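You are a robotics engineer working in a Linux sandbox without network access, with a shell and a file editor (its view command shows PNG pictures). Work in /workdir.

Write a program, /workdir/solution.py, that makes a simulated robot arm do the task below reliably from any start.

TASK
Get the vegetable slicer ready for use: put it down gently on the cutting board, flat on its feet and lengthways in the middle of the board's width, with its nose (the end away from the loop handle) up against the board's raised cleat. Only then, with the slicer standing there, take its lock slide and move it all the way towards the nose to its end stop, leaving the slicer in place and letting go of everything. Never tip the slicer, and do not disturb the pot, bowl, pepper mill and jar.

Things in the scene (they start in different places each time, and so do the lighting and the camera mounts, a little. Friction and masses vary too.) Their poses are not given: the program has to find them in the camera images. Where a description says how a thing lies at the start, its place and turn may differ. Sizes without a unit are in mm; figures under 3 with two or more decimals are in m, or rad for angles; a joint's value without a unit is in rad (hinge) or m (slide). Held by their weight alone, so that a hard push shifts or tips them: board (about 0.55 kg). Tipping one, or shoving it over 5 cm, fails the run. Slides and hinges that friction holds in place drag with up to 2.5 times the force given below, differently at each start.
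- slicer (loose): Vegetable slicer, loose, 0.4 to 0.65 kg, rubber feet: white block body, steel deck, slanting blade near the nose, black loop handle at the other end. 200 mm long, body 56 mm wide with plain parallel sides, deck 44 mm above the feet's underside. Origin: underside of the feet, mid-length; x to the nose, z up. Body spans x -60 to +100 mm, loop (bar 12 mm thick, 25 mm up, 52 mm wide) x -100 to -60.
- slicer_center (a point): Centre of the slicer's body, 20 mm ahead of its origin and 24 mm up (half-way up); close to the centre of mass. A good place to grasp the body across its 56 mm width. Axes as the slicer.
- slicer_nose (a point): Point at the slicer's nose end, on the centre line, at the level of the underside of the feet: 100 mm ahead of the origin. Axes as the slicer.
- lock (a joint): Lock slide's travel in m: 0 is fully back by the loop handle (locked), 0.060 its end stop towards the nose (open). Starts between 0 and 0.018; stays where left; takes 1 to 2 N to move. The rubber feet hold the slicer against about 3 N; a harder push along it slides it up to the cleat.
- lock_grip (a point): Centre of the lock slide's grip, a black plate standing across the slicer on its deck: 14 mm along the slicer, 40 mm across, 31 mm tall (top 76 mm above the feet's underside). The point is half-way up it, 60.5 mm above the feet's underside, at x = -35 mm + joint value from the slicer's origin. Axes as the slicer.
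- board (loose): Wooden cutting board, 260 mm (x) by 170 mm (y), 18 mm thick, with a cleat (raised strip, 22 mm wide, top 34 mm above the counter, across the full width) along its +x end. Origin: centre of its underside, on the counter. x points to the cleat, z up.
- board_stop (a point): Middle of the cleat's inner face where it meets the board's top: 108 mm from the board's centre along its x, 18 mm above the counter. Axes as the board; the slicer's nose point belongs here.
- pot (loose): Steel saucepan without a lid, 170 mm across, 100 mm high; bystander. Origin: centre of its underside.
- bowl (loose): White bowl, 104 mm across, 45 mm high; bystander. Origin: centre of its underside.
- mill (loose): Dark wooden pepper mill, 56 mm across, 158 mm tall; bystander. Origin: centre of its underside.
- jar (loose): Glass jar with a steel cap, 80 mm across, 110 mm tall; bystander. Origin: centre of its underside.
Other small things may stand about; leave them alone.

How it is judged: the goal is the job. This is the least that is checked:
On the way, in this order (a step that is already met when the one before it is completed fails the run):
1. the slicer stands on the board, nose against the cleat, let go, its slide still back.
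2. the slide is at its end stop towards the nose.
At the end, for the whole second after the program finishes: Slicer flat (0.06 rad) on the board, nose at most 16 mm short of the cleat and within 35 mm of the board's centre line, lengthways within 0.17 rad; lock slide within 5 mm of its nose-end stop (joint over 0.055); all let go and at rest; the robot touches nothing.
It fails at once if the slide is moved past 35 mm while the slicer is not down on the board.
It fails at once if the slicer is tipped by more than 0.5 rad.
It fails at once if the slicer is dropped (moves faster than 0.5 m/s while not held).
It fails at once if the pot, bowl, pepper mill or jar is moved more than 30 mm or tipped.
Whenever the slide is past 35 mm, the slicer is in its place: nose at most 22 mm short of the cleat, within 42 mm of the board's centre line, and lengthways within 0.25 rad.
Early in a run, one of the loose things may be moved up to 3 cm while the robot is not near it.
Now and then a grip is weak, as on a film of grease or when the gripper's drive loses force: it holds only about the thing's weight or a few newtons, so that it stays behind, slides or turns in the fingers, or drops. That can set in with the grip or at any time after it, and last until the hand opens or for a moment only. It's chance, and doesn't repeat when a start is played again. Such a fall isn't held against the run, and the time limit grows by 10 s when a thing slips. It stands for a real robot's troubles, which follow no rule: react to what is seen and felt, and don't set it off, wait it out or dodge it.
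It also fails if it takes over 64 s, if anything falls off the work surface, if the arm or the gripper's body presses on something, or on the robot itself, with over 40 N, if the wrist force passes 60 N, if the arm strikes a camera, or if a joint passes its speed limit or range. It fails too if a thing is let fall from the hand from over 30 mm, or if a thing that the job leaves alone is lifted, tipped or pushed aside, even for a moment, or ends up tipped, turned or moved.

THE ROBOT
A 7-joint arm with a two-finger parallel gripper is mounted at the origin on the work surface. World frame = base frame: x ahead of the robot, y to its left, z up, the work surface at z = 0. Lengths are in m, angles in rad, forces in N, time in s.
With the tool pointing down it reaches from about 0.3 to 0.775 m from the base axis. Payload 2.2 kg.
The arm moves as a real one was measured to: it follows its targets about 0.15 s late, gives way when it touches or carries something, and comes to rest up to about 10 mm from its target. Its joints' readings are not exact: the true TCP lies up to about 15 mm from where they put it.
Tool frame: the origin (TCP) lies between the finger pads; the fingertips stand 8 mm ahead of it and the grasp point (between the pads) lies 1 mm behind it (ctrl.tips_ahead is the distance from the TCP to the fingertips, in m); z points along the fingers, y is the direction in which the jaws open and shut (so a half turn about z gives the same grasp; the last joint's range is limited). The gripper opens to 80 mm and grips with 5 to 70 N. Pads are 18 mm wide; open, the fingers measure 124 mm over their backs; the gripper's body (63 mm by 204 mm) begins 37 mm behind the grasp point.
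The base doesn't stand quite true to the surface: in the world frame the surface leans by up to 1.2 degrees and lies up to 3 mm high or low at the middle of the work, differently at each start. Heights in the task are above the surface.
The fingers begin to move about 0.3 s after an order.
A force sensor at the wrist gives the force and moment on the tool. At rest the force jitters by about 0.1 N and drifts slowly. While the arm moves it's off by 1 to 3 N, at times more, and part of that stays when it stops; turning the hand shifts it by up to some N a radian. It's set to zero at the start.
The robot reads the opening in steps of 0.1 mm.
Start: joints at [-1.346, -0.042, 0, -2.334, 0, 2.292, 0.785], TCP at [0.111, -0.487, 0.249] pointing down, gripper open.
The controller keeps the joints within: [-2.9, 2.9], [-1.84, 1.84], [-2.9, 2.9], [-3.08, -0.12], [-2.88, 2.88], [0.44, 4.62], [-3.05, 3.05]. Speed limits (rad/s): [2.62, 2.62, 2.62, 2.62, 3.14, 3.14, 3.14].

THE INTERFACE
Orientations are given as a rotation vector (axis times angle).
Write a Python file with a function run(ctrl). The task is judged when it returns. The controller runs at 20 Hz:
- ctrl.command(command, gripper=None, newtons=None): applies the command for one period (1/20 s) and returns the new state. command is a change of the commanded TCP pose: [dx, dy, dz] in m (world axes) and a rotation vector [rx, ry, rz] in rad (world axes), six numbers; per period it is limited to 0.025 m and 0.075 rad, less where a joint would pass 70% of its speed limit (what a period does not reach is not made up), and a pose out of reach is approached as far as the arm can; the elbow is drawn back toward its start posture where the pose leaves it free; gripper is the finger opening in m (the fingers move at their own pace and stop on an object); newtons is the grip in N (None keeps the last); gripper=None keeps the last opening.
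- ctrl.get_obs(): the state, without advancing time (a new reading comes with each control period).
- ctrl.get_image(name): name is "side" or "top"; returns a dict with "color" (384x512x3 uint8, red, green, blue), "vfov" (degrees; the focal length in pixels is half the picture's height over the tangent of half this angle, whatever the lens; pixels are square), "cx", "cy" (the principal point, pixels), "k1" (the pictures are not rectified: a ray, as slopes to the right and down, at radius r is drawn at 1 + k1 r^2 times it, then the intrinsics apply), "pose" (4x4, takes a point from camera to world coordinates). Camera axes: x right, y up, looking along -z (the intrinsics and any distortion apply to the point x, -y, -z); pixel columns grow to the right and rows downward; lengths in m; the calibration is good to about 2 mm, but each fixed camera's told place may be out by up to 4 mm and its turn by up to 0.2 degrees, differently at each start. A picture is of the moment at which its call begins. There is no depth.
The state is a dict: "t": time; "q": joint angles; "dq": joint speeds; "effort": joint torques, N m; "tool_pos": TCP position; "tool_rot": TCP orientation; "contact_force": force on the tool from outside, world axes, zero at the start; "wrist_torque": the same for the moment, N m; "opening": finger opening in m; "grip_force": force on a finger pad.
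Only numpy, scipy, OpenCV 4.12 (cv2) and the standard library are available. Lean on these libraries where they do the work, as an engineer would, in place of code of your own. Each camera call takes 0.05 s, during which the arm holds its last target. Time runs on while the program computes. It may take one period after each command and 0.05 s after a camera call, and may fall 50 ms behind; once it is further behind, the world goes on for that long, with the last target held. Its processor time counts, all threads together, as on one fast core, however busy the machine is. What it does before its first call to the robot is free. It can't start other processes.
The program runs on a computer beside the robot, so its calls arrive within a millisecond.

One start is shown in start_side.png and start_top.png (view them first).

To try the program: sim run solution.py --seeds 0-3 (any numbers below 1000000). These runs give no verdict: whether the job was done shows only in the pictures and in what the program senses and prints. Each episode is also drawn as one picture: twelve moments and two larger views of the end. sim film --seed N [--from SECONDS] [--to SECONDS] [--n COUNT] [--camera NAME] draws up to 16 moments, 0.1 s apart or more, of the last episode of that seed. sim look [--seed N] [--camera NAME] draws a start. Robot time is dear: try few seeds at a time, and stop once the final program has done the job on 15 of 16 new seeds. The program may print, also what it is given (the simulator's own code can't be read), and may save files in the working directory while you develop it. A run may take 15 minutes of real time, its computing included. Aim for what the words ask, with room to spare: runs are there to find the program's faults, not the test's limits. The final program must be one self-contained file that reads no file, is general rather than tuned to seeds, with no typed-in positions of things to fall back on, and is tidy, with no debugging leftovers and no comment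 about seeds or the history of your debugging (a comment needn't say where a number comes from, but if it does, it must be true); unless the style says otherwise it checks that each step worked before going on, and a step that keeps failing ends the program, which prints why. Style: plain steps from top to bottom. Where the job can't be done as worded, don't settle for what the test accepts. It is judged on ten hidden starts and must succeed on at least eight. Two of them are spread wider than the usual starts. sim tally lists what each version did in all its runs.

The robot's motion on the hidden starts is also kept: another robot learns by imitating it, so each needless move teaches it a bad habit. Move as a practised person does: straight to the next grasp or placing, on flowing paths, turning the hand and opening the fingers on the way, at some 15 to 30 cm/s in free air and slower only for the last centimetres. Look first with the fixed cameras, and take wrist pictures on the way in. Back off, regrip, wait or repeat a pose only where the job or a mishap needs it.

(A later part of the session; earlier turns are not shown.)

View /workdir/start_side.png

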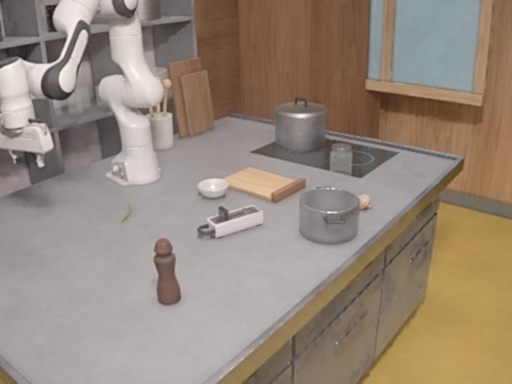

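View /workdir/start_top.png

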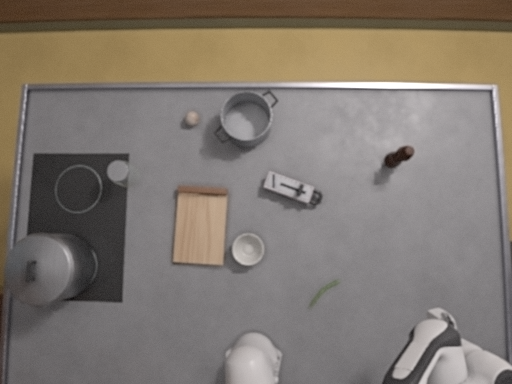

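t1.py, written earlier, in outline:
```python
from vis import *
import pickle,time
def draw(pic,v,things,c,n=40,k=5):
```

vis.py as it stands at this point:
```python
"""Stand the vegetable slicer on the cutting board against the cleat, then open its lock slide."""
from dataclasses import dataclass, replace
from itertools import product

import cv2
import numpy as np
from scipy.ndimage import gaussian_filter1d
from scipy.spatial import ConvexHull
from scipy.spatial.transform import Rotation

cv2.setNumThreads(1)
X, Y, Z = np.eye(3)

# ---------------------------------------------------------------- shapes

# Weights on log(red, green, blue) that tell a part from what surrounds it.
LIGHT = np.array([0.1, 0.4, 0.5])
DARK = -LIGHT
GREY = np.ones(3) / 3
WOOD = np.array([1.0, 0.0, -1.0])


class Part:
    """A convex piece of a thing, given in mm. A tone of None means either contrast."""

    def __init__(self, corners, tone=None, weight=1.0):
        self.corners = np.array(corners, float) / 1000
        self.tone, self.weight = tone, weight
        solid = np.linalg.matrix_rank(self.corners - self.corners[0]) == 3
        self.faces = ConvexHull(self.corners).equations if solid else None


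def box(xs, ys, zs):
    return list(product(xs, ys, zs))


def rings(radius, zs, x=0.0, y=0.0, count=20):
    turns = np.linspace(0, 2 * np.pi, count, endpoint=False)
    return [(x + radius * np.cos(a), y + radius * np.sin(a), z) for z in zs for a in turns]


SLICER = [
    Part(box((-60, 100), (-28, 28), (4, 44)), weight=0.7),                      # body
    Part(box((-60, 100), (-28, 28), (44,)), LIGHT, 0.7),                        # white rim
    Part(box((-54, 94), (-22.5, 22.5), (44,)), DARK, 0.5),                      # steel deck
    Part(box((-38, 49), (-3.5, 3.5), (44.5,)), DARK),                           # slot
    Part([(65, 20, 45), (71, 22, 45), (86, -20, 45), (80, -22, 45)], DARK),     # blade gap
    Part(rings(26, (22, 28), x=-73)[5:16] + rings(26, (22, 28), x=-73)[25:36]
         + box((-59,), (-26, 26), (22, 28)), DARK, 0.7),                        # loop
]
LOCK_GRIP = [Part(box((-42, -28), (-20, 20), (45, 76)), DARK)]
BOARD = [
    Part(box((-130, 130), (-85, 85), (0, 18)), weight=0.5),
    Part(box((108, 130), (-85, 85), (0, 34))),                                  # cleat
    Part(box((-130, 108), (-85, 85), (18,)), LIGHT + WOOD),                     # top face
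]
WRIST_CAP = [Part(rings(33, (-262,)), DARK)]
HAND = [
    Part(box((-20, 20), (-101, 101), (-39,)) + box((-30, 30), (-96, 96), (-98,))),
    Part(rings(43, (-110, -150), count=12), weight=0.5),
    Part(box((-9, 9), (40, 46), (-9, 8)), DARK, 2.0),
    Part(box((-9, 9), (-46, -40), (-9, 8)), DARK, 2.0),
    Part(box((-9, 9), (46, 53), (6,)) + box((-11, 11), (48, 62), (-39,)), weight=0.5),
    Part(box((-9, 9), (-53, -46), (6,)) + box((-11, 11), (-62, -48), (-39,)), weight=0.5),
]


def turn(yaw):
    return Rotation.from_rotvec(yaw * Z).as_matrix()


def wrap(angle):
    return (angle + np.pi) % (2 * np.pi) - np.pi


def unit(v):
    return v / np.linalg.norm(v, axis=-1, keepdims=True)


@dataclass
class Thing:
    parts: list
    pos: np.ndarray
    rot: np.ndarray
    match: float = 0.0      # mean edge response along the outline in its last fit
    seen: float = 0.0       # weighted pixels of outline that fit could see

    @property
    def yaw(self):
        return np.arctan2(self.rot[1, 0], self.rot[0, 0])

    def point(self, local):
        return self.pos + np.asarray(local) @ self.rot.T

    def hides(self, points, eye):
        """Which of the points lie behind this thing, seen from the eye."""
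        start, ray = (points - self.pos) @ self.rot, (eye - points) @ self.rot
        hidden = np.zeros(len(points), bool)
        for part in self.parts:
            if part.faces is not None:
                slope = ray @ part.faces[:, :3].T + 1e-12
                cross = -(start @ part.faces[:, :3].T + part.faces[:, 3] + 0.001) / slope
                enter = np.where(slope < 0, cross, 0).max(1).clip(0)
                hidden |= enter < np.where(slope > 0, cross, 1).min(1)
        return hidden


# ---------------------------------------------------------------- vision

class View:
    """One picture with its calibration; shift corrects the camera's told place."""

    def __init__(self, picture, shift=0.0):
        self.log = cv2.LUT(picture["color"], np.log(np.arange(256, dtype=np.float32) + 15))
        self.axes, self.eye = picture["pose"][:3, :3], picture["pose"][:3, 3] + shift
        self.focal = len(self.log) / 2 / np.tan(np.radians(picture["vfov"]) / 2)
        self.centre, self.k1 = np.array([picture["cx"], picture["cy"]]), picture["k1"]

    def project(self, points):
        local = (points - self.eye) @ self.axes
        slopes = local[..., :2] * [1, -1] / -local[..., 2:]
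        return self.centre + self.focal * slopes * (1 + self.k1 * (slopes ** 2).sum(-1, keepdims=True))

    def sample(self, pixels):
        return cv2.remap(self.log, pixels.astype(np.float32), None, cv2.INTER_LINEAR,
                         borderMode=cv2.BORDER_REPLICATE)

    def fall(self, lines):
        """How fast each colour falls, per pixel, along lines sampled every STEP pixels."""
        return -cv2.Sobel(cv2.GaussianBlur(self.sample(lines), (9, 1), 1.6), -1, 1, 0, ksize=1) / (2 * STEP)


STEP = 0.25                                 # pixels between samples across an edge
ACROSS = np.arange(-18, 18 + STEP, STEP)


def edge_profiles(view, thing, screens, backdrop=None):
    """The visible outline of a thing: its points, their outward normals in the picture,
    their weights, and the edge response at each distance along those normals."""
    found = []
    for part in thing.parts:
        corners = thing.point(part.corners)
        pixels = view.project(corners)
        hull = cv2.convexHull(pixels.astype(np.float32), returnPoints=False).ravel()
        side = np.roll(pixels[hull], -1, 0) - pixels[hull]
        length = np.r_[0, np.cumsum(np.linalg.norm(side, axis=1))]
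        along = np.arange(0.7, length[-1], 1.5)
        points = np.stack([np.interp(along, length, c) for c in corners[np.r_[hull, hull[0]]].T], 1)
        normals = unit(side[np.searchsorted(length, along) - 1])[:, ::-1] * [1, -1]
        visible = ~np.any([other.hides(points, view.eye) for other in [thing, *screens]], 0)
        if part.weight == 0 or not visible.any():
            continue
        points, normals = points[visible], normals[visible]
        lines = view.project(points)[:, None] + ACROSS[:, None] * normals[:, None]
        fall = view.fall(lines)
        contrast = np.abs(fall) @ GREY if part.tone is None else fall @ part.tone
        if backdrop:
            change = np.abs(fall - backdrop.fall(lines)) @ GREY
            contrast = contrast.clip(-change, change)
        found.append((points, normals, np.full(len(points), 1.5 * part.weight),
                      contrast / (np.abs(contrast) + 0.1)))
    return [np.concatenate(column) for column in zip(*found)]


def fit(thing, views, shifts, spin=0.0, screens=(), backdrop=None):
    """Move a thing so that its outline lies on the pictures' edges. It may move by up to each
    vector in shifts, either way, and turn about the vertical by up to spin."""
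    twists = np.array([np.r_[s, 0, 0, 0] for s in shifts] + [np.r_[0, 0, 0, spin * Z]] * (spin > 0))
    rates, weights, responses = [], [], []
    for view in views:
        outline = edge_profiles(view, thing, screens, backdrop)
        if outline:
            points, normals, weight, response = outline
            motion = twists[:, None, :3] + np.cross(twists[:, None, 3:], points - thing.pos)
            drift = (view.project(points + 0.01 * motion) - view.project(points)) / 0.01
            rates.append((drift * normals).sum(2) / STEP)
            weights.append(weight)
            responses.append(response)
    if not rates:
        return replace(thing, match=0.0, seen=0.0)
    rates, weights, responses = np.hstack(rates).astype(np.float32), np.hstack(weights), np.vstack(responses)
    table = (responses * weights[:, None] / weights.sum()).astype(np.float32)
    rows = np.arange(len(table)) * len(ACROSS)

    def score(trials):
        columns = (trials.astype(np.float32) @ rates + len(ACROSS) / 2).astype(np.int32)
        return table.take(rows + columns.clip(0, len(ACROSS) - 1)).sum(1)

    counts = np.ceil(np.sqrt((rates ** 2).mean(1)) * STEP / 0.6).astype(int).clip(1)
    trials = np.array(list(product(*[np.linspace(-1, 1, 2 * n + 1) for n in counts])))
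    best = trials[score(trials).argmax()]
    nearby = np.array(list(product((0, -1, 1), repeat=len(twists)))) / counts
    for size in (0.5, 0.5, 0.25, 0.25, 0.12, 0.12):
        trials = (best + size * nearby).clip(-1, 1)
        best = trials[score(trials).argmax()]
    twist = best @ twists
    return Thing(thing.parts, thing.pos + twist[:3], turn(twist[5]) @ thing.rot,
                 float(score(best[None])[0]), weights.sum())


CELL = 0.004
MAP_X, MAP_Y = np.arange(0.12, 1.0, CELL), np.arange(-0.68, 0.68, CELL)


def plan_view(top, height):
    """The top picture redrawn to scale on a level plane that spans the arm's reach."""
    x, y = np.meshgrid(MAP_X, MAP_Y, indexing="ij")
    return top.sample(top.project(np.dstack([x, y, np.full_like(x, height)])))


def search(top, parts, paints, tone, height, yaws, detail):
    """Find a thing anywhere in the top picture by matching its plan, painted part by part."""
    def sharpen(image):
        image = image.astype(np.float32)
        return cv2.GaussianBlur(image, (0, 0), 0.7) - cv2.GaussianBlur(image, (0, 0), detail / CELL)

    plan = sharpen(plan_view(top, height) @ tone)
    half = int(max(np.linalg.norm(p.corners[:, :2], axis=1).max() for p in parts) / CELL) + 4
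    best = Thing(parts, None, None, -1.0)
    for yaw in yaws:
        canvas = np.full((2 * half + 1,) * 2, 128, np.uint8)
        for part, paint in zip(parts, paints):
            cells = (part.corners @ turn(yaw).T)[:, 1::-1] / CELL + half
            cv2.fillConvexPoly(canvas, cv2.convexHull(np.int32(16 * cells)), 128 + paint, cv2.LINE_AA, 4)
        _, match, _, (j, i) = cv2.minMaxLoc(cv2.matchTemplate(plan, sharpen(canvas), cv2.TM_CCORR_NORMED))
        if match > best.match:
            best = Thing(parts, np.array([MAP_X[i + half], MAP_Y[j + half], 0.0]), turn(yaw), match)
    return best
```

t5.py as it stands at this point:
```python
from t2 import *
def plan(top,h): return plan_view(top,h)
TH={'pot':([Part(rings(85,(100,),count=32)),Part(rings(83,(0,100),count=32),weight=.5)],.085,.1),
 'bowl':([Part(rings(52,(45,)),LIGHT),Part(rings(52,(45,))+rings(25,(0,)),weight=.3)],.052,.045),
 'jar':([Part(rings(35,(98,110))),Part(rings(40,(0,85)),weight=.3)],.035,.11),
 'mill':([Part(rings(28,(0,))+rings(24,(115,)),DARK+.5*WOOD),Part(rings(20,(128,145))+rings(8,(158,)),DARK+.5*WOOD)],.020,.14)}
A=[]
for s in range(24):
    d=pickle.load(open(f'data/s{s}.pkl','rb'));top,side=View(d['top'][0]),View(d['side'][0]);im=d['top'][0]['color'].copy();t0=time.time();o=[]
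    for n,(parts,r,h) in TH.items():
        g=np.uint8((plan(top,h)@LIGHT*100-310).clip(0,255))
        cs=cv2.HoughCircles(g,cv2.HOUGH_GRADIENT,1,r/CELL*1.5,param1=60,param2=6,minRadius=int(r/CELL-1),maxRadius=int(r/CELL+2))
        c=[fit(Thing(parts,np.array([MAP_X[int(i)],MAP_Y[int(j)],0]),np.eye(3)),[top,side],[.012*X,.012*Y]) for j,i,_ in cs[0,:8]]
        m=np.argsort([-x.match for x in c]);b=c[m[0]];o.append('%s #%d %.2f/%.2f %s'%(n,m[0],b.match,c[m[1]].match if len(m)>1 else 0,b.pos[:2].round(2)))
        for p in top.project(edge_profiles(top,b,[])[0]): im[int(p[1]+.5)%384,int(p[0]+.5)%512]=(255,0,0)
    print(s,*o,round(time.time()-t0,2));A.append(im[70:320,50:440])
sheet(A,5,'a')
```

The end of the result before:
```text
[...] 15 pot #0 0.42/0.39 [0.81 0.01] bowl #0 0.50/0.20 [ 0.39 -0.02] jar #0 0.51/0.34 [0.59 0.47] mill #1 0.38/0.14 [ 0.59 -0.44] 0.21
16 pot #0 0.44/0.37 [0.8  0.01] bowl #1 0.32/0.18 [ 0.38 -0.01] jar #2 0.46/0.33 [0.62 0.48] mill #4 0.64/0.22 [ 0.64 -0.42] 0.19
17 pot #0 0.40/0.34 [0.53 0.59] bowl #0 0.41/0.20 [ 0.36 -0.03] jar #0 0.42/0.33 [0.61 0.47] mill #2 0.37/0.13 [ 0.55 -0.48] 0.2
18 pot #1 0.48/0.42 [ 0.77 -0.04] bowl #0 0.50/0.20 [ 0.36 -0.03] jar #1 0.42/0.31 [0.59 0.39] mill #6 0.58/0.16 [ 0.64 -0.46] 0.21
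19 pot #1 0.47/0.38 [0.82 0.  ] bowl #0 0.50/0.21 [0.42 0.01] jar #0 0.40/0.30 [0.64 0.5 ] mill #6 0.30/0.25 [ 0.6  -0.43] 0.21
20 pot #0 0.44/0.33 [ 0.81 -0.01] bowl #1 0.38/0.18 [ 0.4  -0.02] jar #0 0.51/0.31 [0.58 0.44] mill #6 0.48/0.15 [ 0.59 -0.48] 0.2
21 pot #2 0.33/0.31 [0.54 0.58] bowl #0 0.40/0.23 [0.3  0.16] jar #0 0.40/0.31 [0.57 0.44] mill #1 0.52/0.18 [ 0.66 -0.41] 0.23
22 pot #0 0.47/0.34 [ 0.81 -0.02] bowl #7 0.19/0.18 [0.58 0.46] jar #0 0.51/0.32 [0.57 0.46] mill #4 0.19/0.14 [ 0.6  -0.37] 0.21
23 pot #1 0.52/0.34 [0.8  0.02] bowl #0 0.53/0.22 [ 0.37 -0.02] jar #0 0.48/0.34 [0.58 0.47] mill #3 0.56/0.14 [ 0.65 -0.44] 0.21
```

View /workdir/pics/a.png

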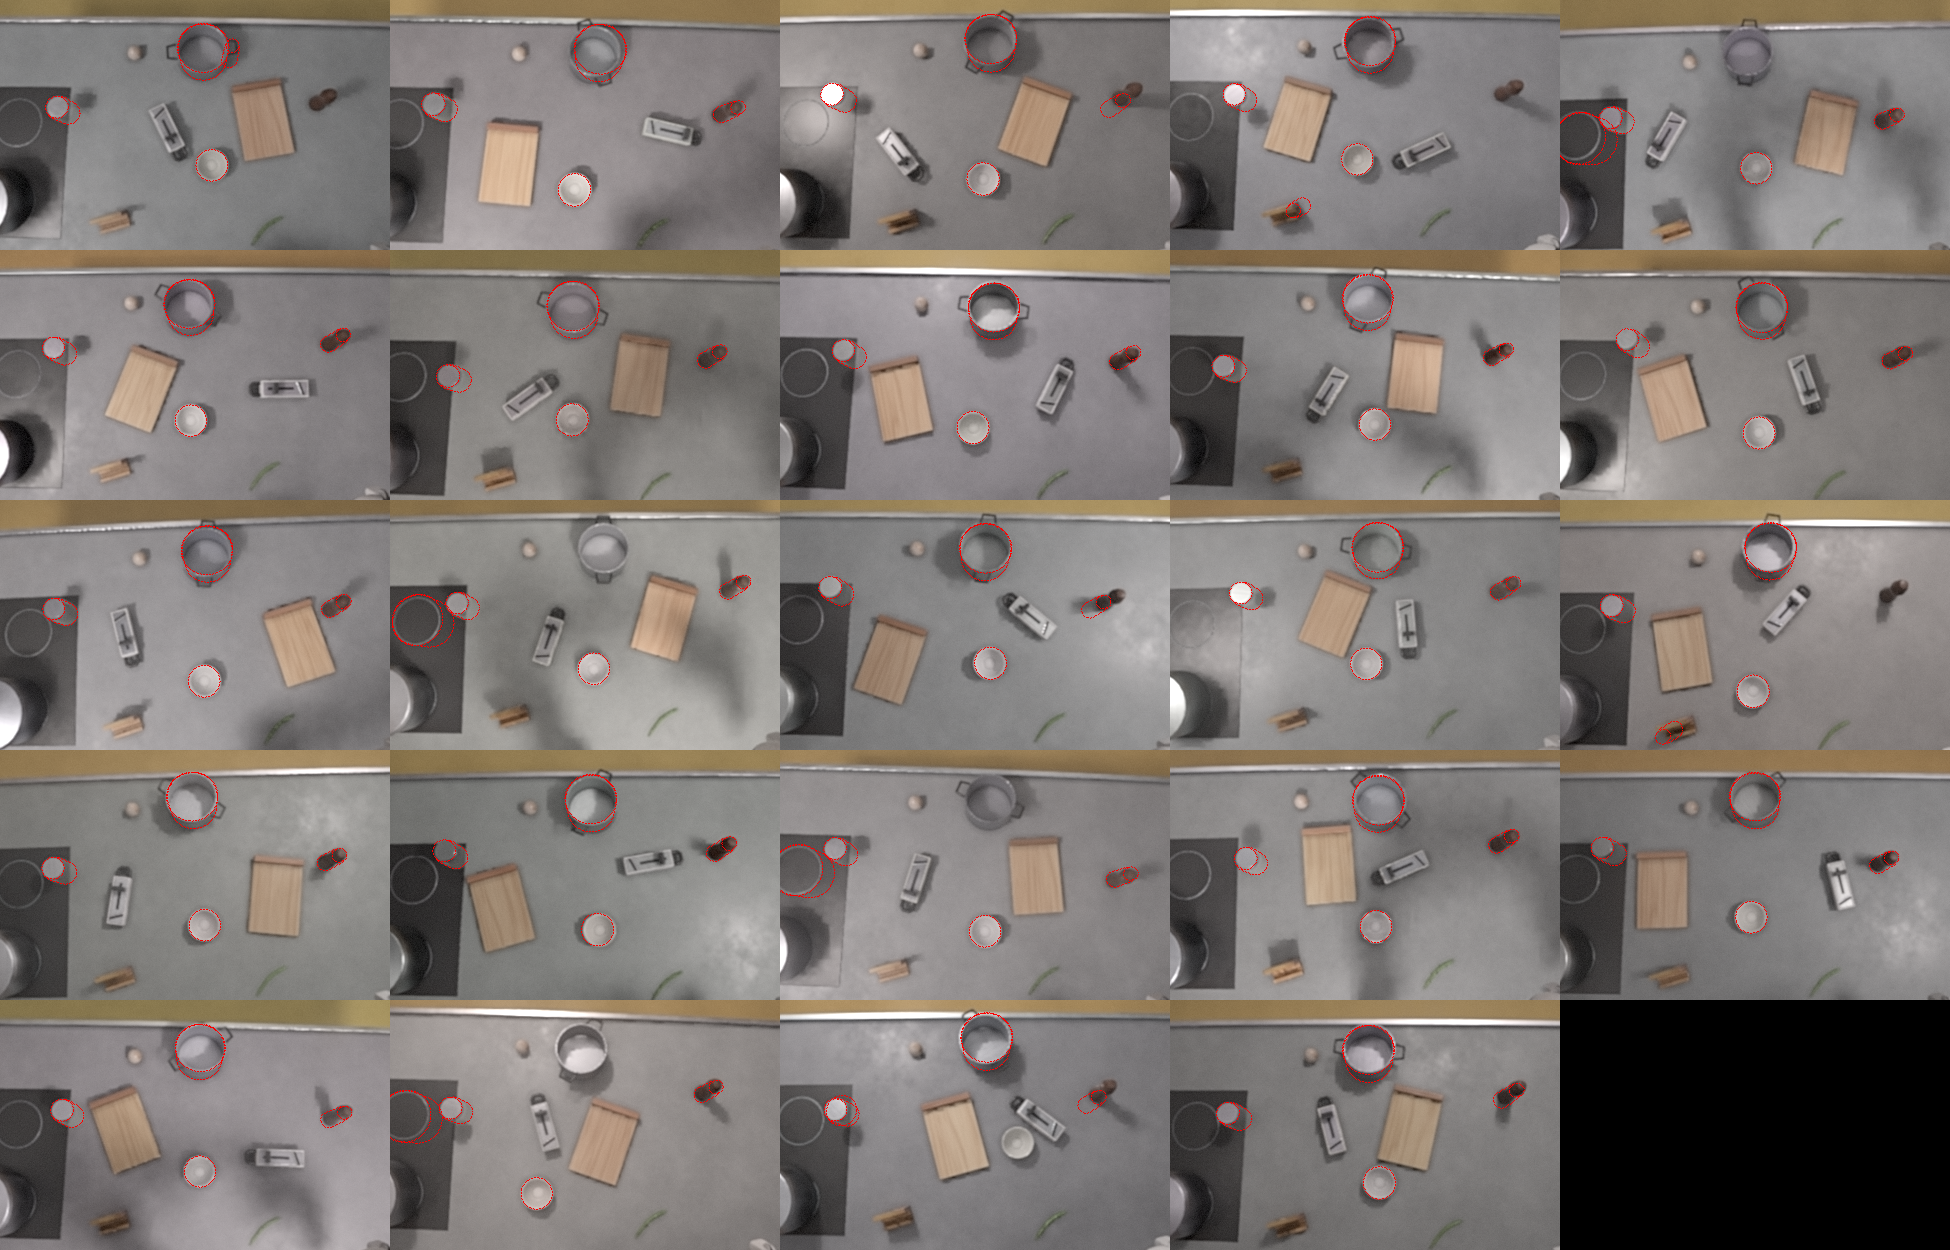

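```bash
cd /workdir; python3 - <<'E'
s=open('vis.py').read()
a=s.index('WRIST_CAP =');b=s.index('def turn(')
s=s[:a]+'''POT = [Part(rings(86, (100,), count=32)), Part(rings(85, (0, 100), count=32))]
BOWL = [Part(rings(52, (45,)), LIGHT), Part(rings(52, (45,)) + rings(25, (0,)), weight=0.3)]
JAR = [Part(rings(35, (98, 110))), Part(rings(40, (0, 85)), weight=0.3)]
MILL = [Part(rings(28, (0,)) + rings(24, (115,)), DARK),
        Part(rings(20, (128, 145)) + rings(8, (158,)), DARK)]
# The gripper in the tool frame: body, flange and the grip block beside the flange.
HAND = [
    Part(box((-19, 19), (-96, 99), (-38,)) + box((-21, 21), (-97, 97), (-83,))
         + box((-21, 21), (-90, 90), (-104,))),
    Part(rings(45, (-110, -163), count=12), weight=0.5),
    Part(box((-27, 27), (40, 87), (-111, -131)), weight=0.7),
]


def slicer_parts(lock):
    return SLICER + [Part(LOCK_GRIP[0].corners * 1000 + 1000 * lock * X, DARK, 1.5)]


def finger_parts(opening):
    parts = []
    for sign in (1, -1):
        at = sign * (500 * opening + np.array([0, 5, 14, 12, 25]))
        parts += [Part(box((-9, 9), at[:2], (-9, 8)), DARK, 2.0),
                  Part(box((-9, 9), at[1:3], (7,)) + box((-11, 11), at[3:], (-39,)), weight=0.7)]
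    return parts


def wrist_cap(last_joint):
    """The dark sloping disc on top of the wrist, which does not turn with the last joint."""
    disc = np.array(rings(32, (-280,), x=2.5))
    disc[:, 2] += 0.22 * (disc[:, 0] - 2.5)
    return Part(disc @ turn(np.pi / 4 - last_joint).T, DARK)


'''+s[b:]
s=s[:s.index('def search(')]
s+='''def search(plan, layers, yaws=(0.0,), detail=0.012, count=4):
    """The likeliest (position, rotation) pairs for a thing anywhere in a plan view.
    Its pattern is painted from layers, which are (part, shade) pairs."""
    def sharpen(image):
        image = image.astype(np.float32)
        return cv2.GaussianBlur(image, (0, 0), 0.7) - cv2.GaussianBlur(image, (0, 0), detail / CELL)

    half = int(max(np.linalg.norm(part.corners[:, :2], axis=1).max() for part, _ in layers) / CELL) + 4
    plan, scores = sharpen(plan), []
    for yaw in yaws:
        canvas = np.full((2 * half + 1,) * 2, 128, np.uint8)
        for part, shade in layers:
            cells = (part.corners @ turn(yaw).T)[:, 1::-1] / CELL + half
            cv2.fillConvexPoly(canvas, cv2.convexHull(np.int32(16 * cells)), 128 + shade, cv2.LINE_AA, 4)
        scores.append(cv2.matchTemplate(plan, sharpen(canvas), cv2.TM_CCORR_NORMED))
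    scores = np.array(scores)
    best, found = scores.max(0), []
    for _ in range(count):
        j, i = cv2.minMaxLoc(best)[3]
        found.append((np.array([MAP_X[i + half], MAP_Y[j + half], 0.0]), turn(yaws[scores[:, i, j].argmax()])))
        cv2.circle(best, (j, i), 8, -1, -1)
    return found


def best_of(things):
    return max(things, key=lambda thing: thing.match)


def triangulate(thing, top, side, reach, slack, **options):
    """Slide a thing along the top camera's line of sight until it fits the side picture.
    Also returns the sideways shift of that camera which makes the two pictures agree."""
    ray, right = unit(top.eye - thing.pos), side.axes[:, 0]
    fitted = fit(thing, [side], [reach * ray, slack * right], **options)
    along, across = np.linalg.lstsq(np.c_[ray, right], fitted.pos - thing.pos, rcond=None)[0]
    return replace(fitted, pos=thing.pos + along * ray), -across * right


def read_lock(slicer, views, low, high, screens=()):
    """The slide's travel, looked for between low and high, and the fit of its grip."""
    axis = slicer.rot[:, 0]
    grip = Thing(LOCK_GRIP, slicer.pos + (low + high) / 2 * axis, slicer.rot)
    grip = fit(grip, views, [(high - low) / 2 * axis], screens=screens)
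    return (grip.pos - slicer.pos) @ axis, grip


def find_slicer(top, lock):
    layers = list(zip(slicer_parts(lock), (100, 100, 20, -100, -60, -100, -60)))
    places = search(plan_view(top, 0.044) @ LIGHT, layers, np.arange(48) * np.pi / 24, count=6)
    return best_of(fit(Thing(SLICER, *place), [top], [0.008 * X, 0.008 * Y], 0.12) for place in places)


def find_board(top):
    (pos, rot), = search(plan_view(top, 0.018) @ WOOD, [(BOARD[0], 100)], np.arange(24) * np.pi / 24, 0.03, 1)
    board = fit(Thing(BOARD, pos, rot), [top], [0.012 * X, 0.012 * Y], 0.12)
    strip = np.array([box((0.115, 0.122), np.linspace(-0.07, 0.07, 9), (0.03,))])
    redness = [top.sample(top.project(board.point(strip * [end, 1, 1]))).mean((0, 1)) @ [1, -1, 0]
               for end in (1, -1)]
    if redness[1] > redness[0]:     # the cleat is of redder wood than the board
        board.rot = turn(np.pi) @ board.rot
    return fit(board, [top], [0.008 * X, 0.008 * Y], 0.04)


def find_bystanders(top, side):
    def by_rim(radius, height):
        plan = cv2.GaussianBlur(plan_view(top, height) @ LIGHT, (0, 0), 0.8)
        edges = np.hypot(*np.gradient(plan))
        layers = [(Part(rings(radius + 4, (0,), count=32)), 100), (Part(rings(radius - 6, (0,), count=32)), 0)]
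        return search(edges / (edges + 0.03), layers)

    places = [(POT, by_rim(86, 0.1)), (BOWL, by_rim(52, 0.045)), (JAR, by_rim(35, 0.11)),
              (MILL, search(plan_view(top, 0.08) @ (DARK + WOOD), [(Part(rings(32, (0,))), 100)], detail=0.04))]
    return [best_of(fit(Thing(parts, *place), [top, side], [0.016 * X, 0.016 * Y, 0.005 * Z]) for place in found)
            for parts, found in places]


def find_clutter(top, board):
    """Discs (x, y, radius, height) over the small wood-coloured things standing about."""
    tint = cv2.GaussianBlur(plan_view(top, 0.03) @ WOOD, (0, 0), 1)
    mask = np.uint8(tint > np.median(tint) + 0.2)
    outline = board.point(np.array(box((-0.15, 0.15), (-0.105, 0.105), (0,))))
    cv2.fillConvexPoly(mask, cv2.convexHull(np.int32((outline[:, 1::-1] - [MAP_Y[0], MAP_X[0]]) / CELL)), 0)
    circles = map(cv2.minEnclosingCircle, cv2.findContours(mask, cv2.RETR_EXTERNAL, cv2.CHAIN_APPROX_SIMPLE)[0])
    return [(MAP_X[0] + i * CELL, MAP_Y[0] + j * CELL, radius * CELL, 0.1)
            for (j, i), radius in circles if 0.012 < radius * CELL < 0.09]
'''
open('vis.py','w').write(s)
E
cat > t5.py <<'E'
from t1 import *
A=[]
for s in range(24):
    d=pickle.load(open(f'data/s{s}.pkl','rb'));top,side=View(d['top'][0]),View(d['side'][0]);im=d['top'][0]['color'].copy();t0=time.time()
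    sl=find_slicer(top,.009);m=sl.match;b=find_board(top);t1=time.time()
    sl.parts=slicer_parts(read_lock(sl,[top],0,.018)[0])
    sl,sh=triangulate(sl,top,side,.018,.016); side=View(d['side'][0],sh)
    by=find_bystanders(top,side);cl=find_clutter(top,b)
    print(s,'%.2f %.2f %.2f'%(m,sl.match,b.match),round(b.yaw,2),[round(x.match,2) for x in by],len(cl),round(t1-t0,2),round(time.time()-t1,2))
    for t in by+[sl,b]:
        for p in top.project(edge_profiles(top,t,[])[0]): im[int(p[1]+.5)%384,int(p[0]+.5)%512]=(255,0,0)
    for x,y,r,h in cl: cv2.circle(im,tuple(top.project(np.array([x,y,.03])).astype(int)),int(r*300),(0,0,255))
    A.append(im[70:320,50:440])
sheet(A,5,'a')
E
OMP_NUM_THREADS=1 python3 t5.py
```

View /workdir/pics/a.png

```text
0 0.56 0.35 0.53 0.18 [0.54, 0.4, 0.52, 0.1] 2 0.2 0.16
1 0.54 0.28 0.55 -0.07 [0.45, 0.42, 0.52, 0.16] 2 0.18 0.16
2 0.45 0.38 0.56 -0.36 [0.53, 0.55, 0.5, 0.11] 2 0.18 0.16
3 0.56 0.43 0.56 -0.27 [0.5, 0.39, 0.54, 0.16] 2 0.18 0.16
4 0.55 0.35 0.45 -0.26 [0.28, 0.43, 0.55, 0.05] 2 0.18 0.15
5 0.57 0.39 0.56 -0.36 [0.52, 0.48, 0.46, 0.15] 2 0.18 0.12
6 0.54 0.44 0.47 -0.13 [0.47, 0.46, 0.46, 0.1] 1 0.13 0.12
7 0.58 0.42 0.52 0.26 [0.52, 0.51, 0.48, 0.09] 1 0.12 0.12
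8 0.57 0.45 0.57 -0.1 [0.42, 0.51, 0.57, 0.17] 2 0.13 0.12
9 0.55 0.30 0.49 0.34 [0.5, 0.46, 0.42, 0.12] 1 0.12 0.11
10 0.51 0.35 0.51 0.28 [0.5, 0.37, 0.49, 0.15] 2 0.12 0.11
11 0.52 0.34 0.52 -0.29 [0.43, 0.48, 0.55, 0.15] 2 0.12 0.11
12 0.46 0.44 0.47 -0.31 [0.42, 0.56, 0.51, 0.08] 1 0.11 0.12
13 0.52 0.41 0.46 -0.4 [0.47, 0.45, 0.48, 0.15] 3 0.13 0.12
14 0.50 0.41 0.53 0.18 [0.28, 0.55, 0.57, 0.13] 1 0.13 0.11
15 0.49 0.37 0.44 -0.13 [0.47, 0.55, 0.52, 0.16] 1 0.13 0.11
16 0.52 0.45 0.49 0.28 [0.5, 0.54, 0.48, 0.14] 1 0.12 0.1
17 0.49 0.39 0.49 0.09 [0.25, 0.41, 0.46, 0.1] 2 0.11 0.1
18 0.57 0.49 0.49 0.07 [0.48, 0.5, 0.45, 0.14] 2 0.11 0.1
19 0.43 0.38 0.48 0.03 [0.49, 0.58, 0.43, 0.15] 2 0.12 0.1
20 0.50 0.42 0.51 0.39 [0.46, 0.51, 0.55, 0.19] 1 0.12 0.11
21 0.43 0.33 0.48 -0.31 [0.49, 0.47, 0.49, 0.18] 1 0.13 0.11
22 0.56 0.41 0.54 0.26 [0.48, 0.57, 0.56, 0.11] 2 0.13 0.11
23 0.58 0.34 0.50 -0.22 [0.52, 0.6, 0.54, 0.17] 2 0.12 0.11
```

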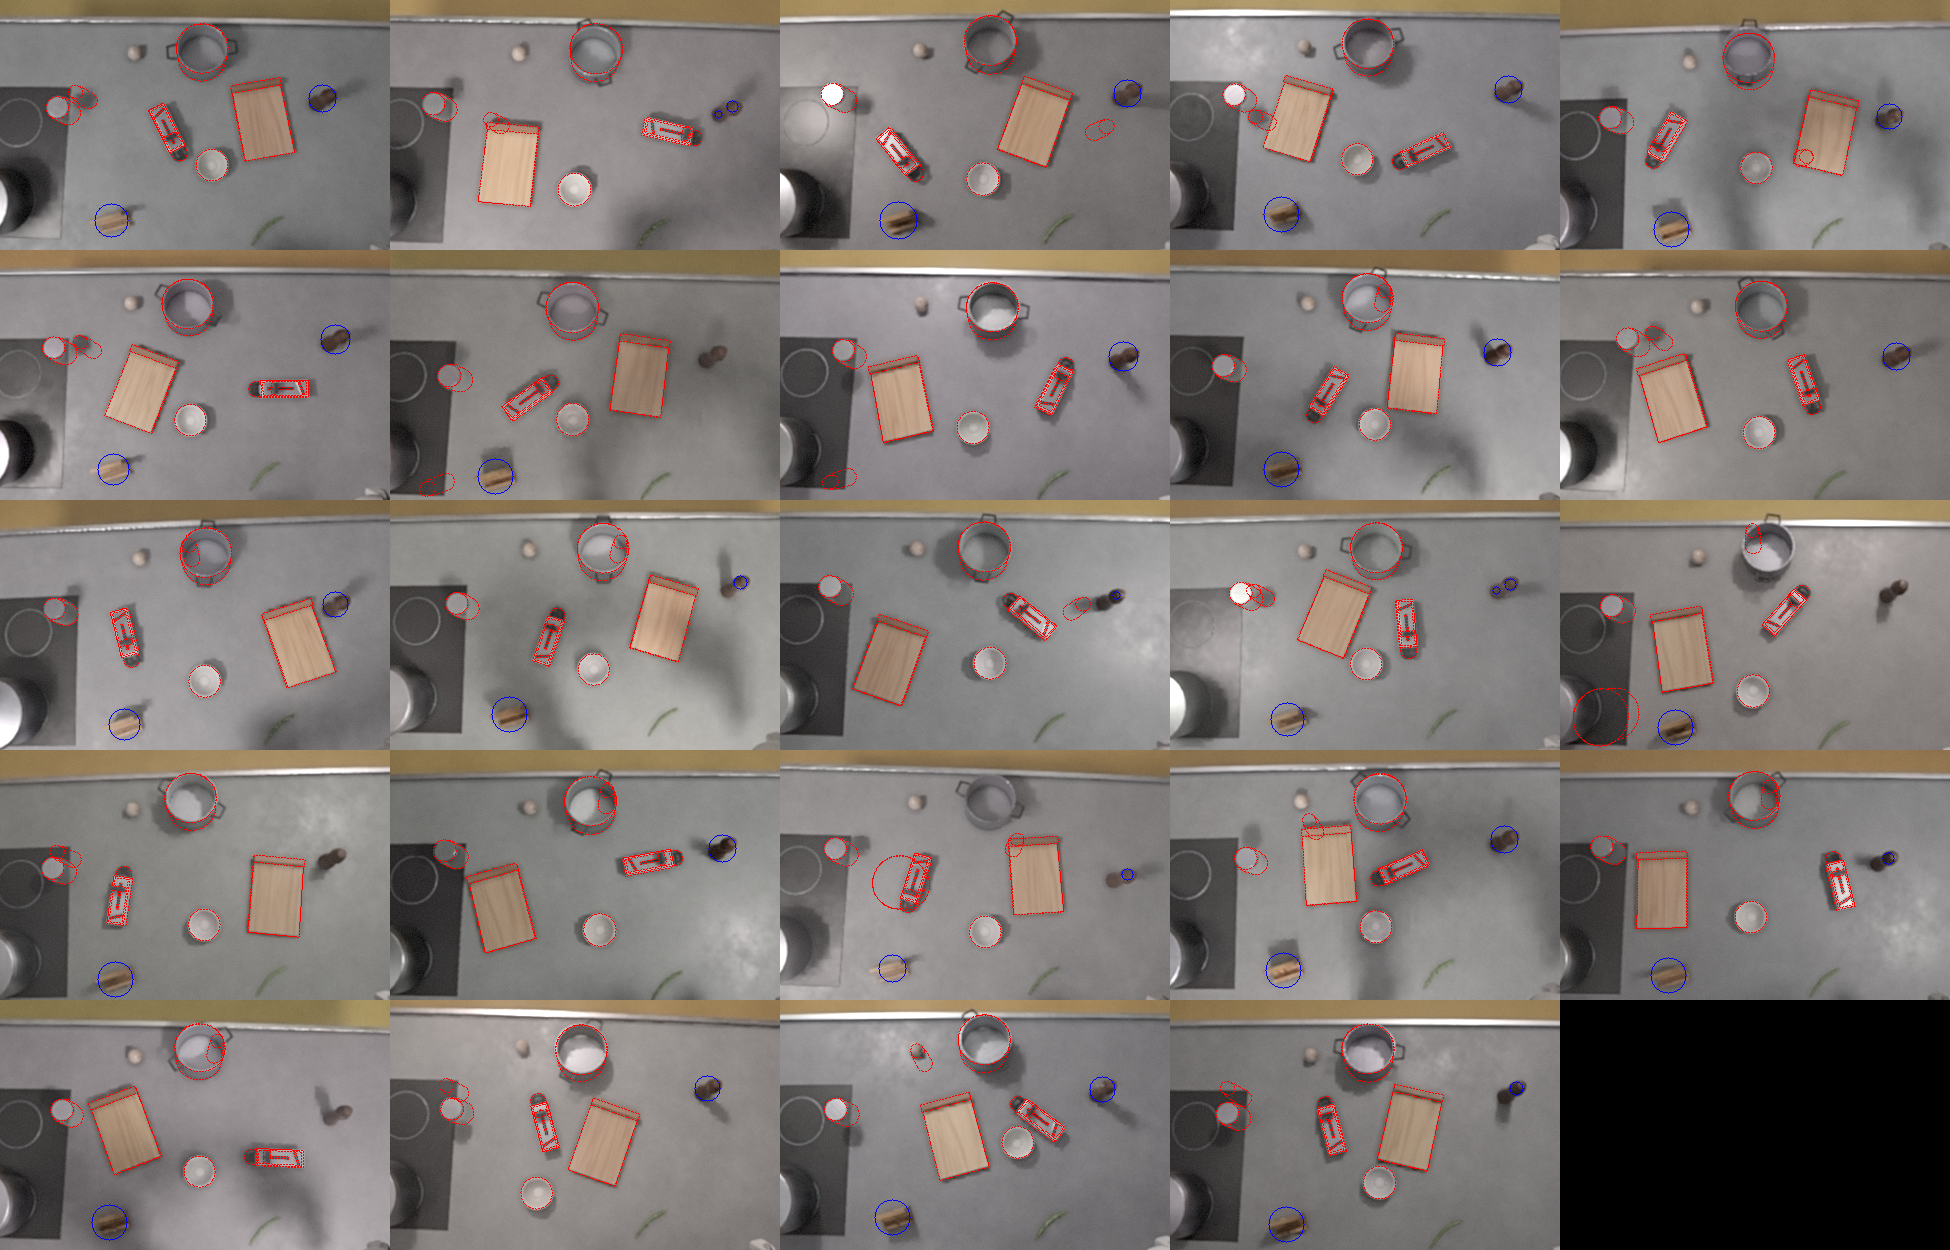

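```bash
cd /workdir; python3 - <<'E'
s=open('vis.py').read()
a=s.index('def find_bystanders');b=s.index('def find_clutter')
s=s[:a]+'''def find_bystanders(top, side):
    """Pot, bowl and jar are looked for by their rims, the mill as a column dark in both pictures."""
    def by_rim(radius, height):
        plans = [cv2.GaussianBlur(plan_view(view, height) @ LIGHT, (0, 0), 0.8) for view in (top, side)]
        edges = [np.hypot(*np.gradient(plan)) for plan in plans]
        layers = [(Part(rings(radius + 4, (0,), count=32)), 100), (Part(rings(radius - 6, (0,), count=32)), 0)]
        return search(sum(edge / (edge + 0.02) for edge in edges), layers, count=6)

    shades = [plan_view(view, height) @ (DARK + WOOD) for view in (top, side) for height in (0.02, 0.08, 0.135)]
    column = np.min([shade - np.median(shade) for shade in shades], 0).clip(0.2)
    places = [(POT, by_rim(86, 0.1)), (BOWL, by_rim(52, 0.045)), (JAR, by_rim(35, 0.11)),
              (MILL, search(column, [(Part(rings(18, (0,))), 100)], detail=0.03, count=6))]
    return [best_of(fit(Thing(parts, *place), [top, side], [0.014 * X, 0.014 * Y, 0.005 * Z]) for place in found)
            for parts, found in places]


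'''+s[b:]
s=s.replace('''def plan_view(top, height):
    """The top picture redrawn''','''def plan_view(view, height):
    """A picture redrawn''').replace("return top.sample(top.project(np.dstack","return view.sample(view.project(np.dstack")
s=s.replace("sharpen(canvas), cv2.TM_CCORR_NORMED))","sharpen(canvas), method))").replace("detail=0.012, count=4):","detail=0.012, count=4, method=cv2.TM_CCORR_NORMED):").replace("detail=0.03, count=6)","detail=0.03, method=cv2.TM_CCORR)").replace("layers, count=6)\n\n    shades","layers, count=6, method=cv2.TM_CCORR)\n\n    shades")
s=s.replace("cv2.circle(best, (j, i), 8, -1, -1)","cv2.circle(best, (j, i), 8, float(best.min()), -1)")
open('vis.py','w').write(s)
E
OMP_NUM_THREADS=1 python3 t5.py
```

View /workdir/pics/a.png

```text
0 0.56 0.35 0.53 0.18 [0.54, 0.41, 0.52, 0.54] 2 0.14 0.21
1 0.54 0.28 0.55 -0.07 [0.45, 0.42, 0.52, 0.45] 2 0.16 0.25
2 0.45 0.38 0.56 -0.36 [0.53, 0.56, 0.5, 0.42] 2 0.19 0.24
3 0.56 0.43 0.56 -0.27 [0.5, 0.36, 0.54, 0.47] 2 0.18 0.27
4 0.55 0.35 0.45 -0.26 [0.43, 0.43, 0.55, 0.5] 2 0.23 0.25
5 0.57 0.39 0.56 -0.36 [0.51, 0.48, 0.47, 0.37] 2 0.19 0.23
6 0.54 0.44 0.47 -0.13 [0.47, 0.46, 0.46, 0.5] 1 0.16 0.26
7 0.58 0.42 0.52 0.26 [0.52, 0.51, 0.48, 0.53] 1 0.18 0.26
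8 0.57 0.45 0.57 -0.1 [0.42, 0.51, 0.56, 0.52] 2 0.21 0.24
9 0.55 0.30 0.49 0.34 [0.48, 0.46, 0.41, 0.55] 1 0.2 0.25
10 0.51 0.35 0.51 0.28 [0.5, 0.37, 0.49, 0.5] 2 0.22 0.24
11 0.52 0.34 0.52 -0.29 [0.43, 0.49, 0.54, 0.43] 2 0.18 0.28
12 0.46 0.44 0.47 -0.31 [0.42, 0.56, 0.52, 0.56] 1 0.14 0.24
13 0.52 0.41 0.46 -0.4 [0.47, 0.45, 0.48, 0.51] 3 0.14 0.27
14 0.50 0.41 0.53 0.18 [0.51, 0.54, 0.57, 0.54] 1 0.19 0.27
15 0.49 0.37 0.44 -0.13 [0.47, 0.54, 0.52, 0.4] 1 0.22 0.25
16 0.52 0.45 0.49 0.28 [0.5, 0.54, 0.48, 0.6] 1 0.18 0.32
17 0.49 0.39 0.49 0.09 [0.52, 0.42, 0.46, 0.46] 2 0.19 0.24
18 0.57 0.49 0.49 0.07 [0.49, 0.5, 0.45, 0.54] 2 0.18 0.32
19 0.43 0.38 0.48 0.03 [0.49, 0.58, 0.43, 0.46] 2 0.23 0.32
20 0.50 0.42 0.51 0.39 [0.46, 0.53, 0.56, 0.45] 1 0.2 0.24
21 0.43 0.33 0.48 -0.31 [0.49, 0.48, 0.48, 0.55] 1 0.16 0.23
22 0.56 0.41 0.54 0.26 [0.48, 0.57, 0.56, 0.45] 2 0.22 0.32
23 0.58 0.34 0.50 -0.22 [0.52, 0.6, 0.53, 0.56] 2 0.22 0.26
```

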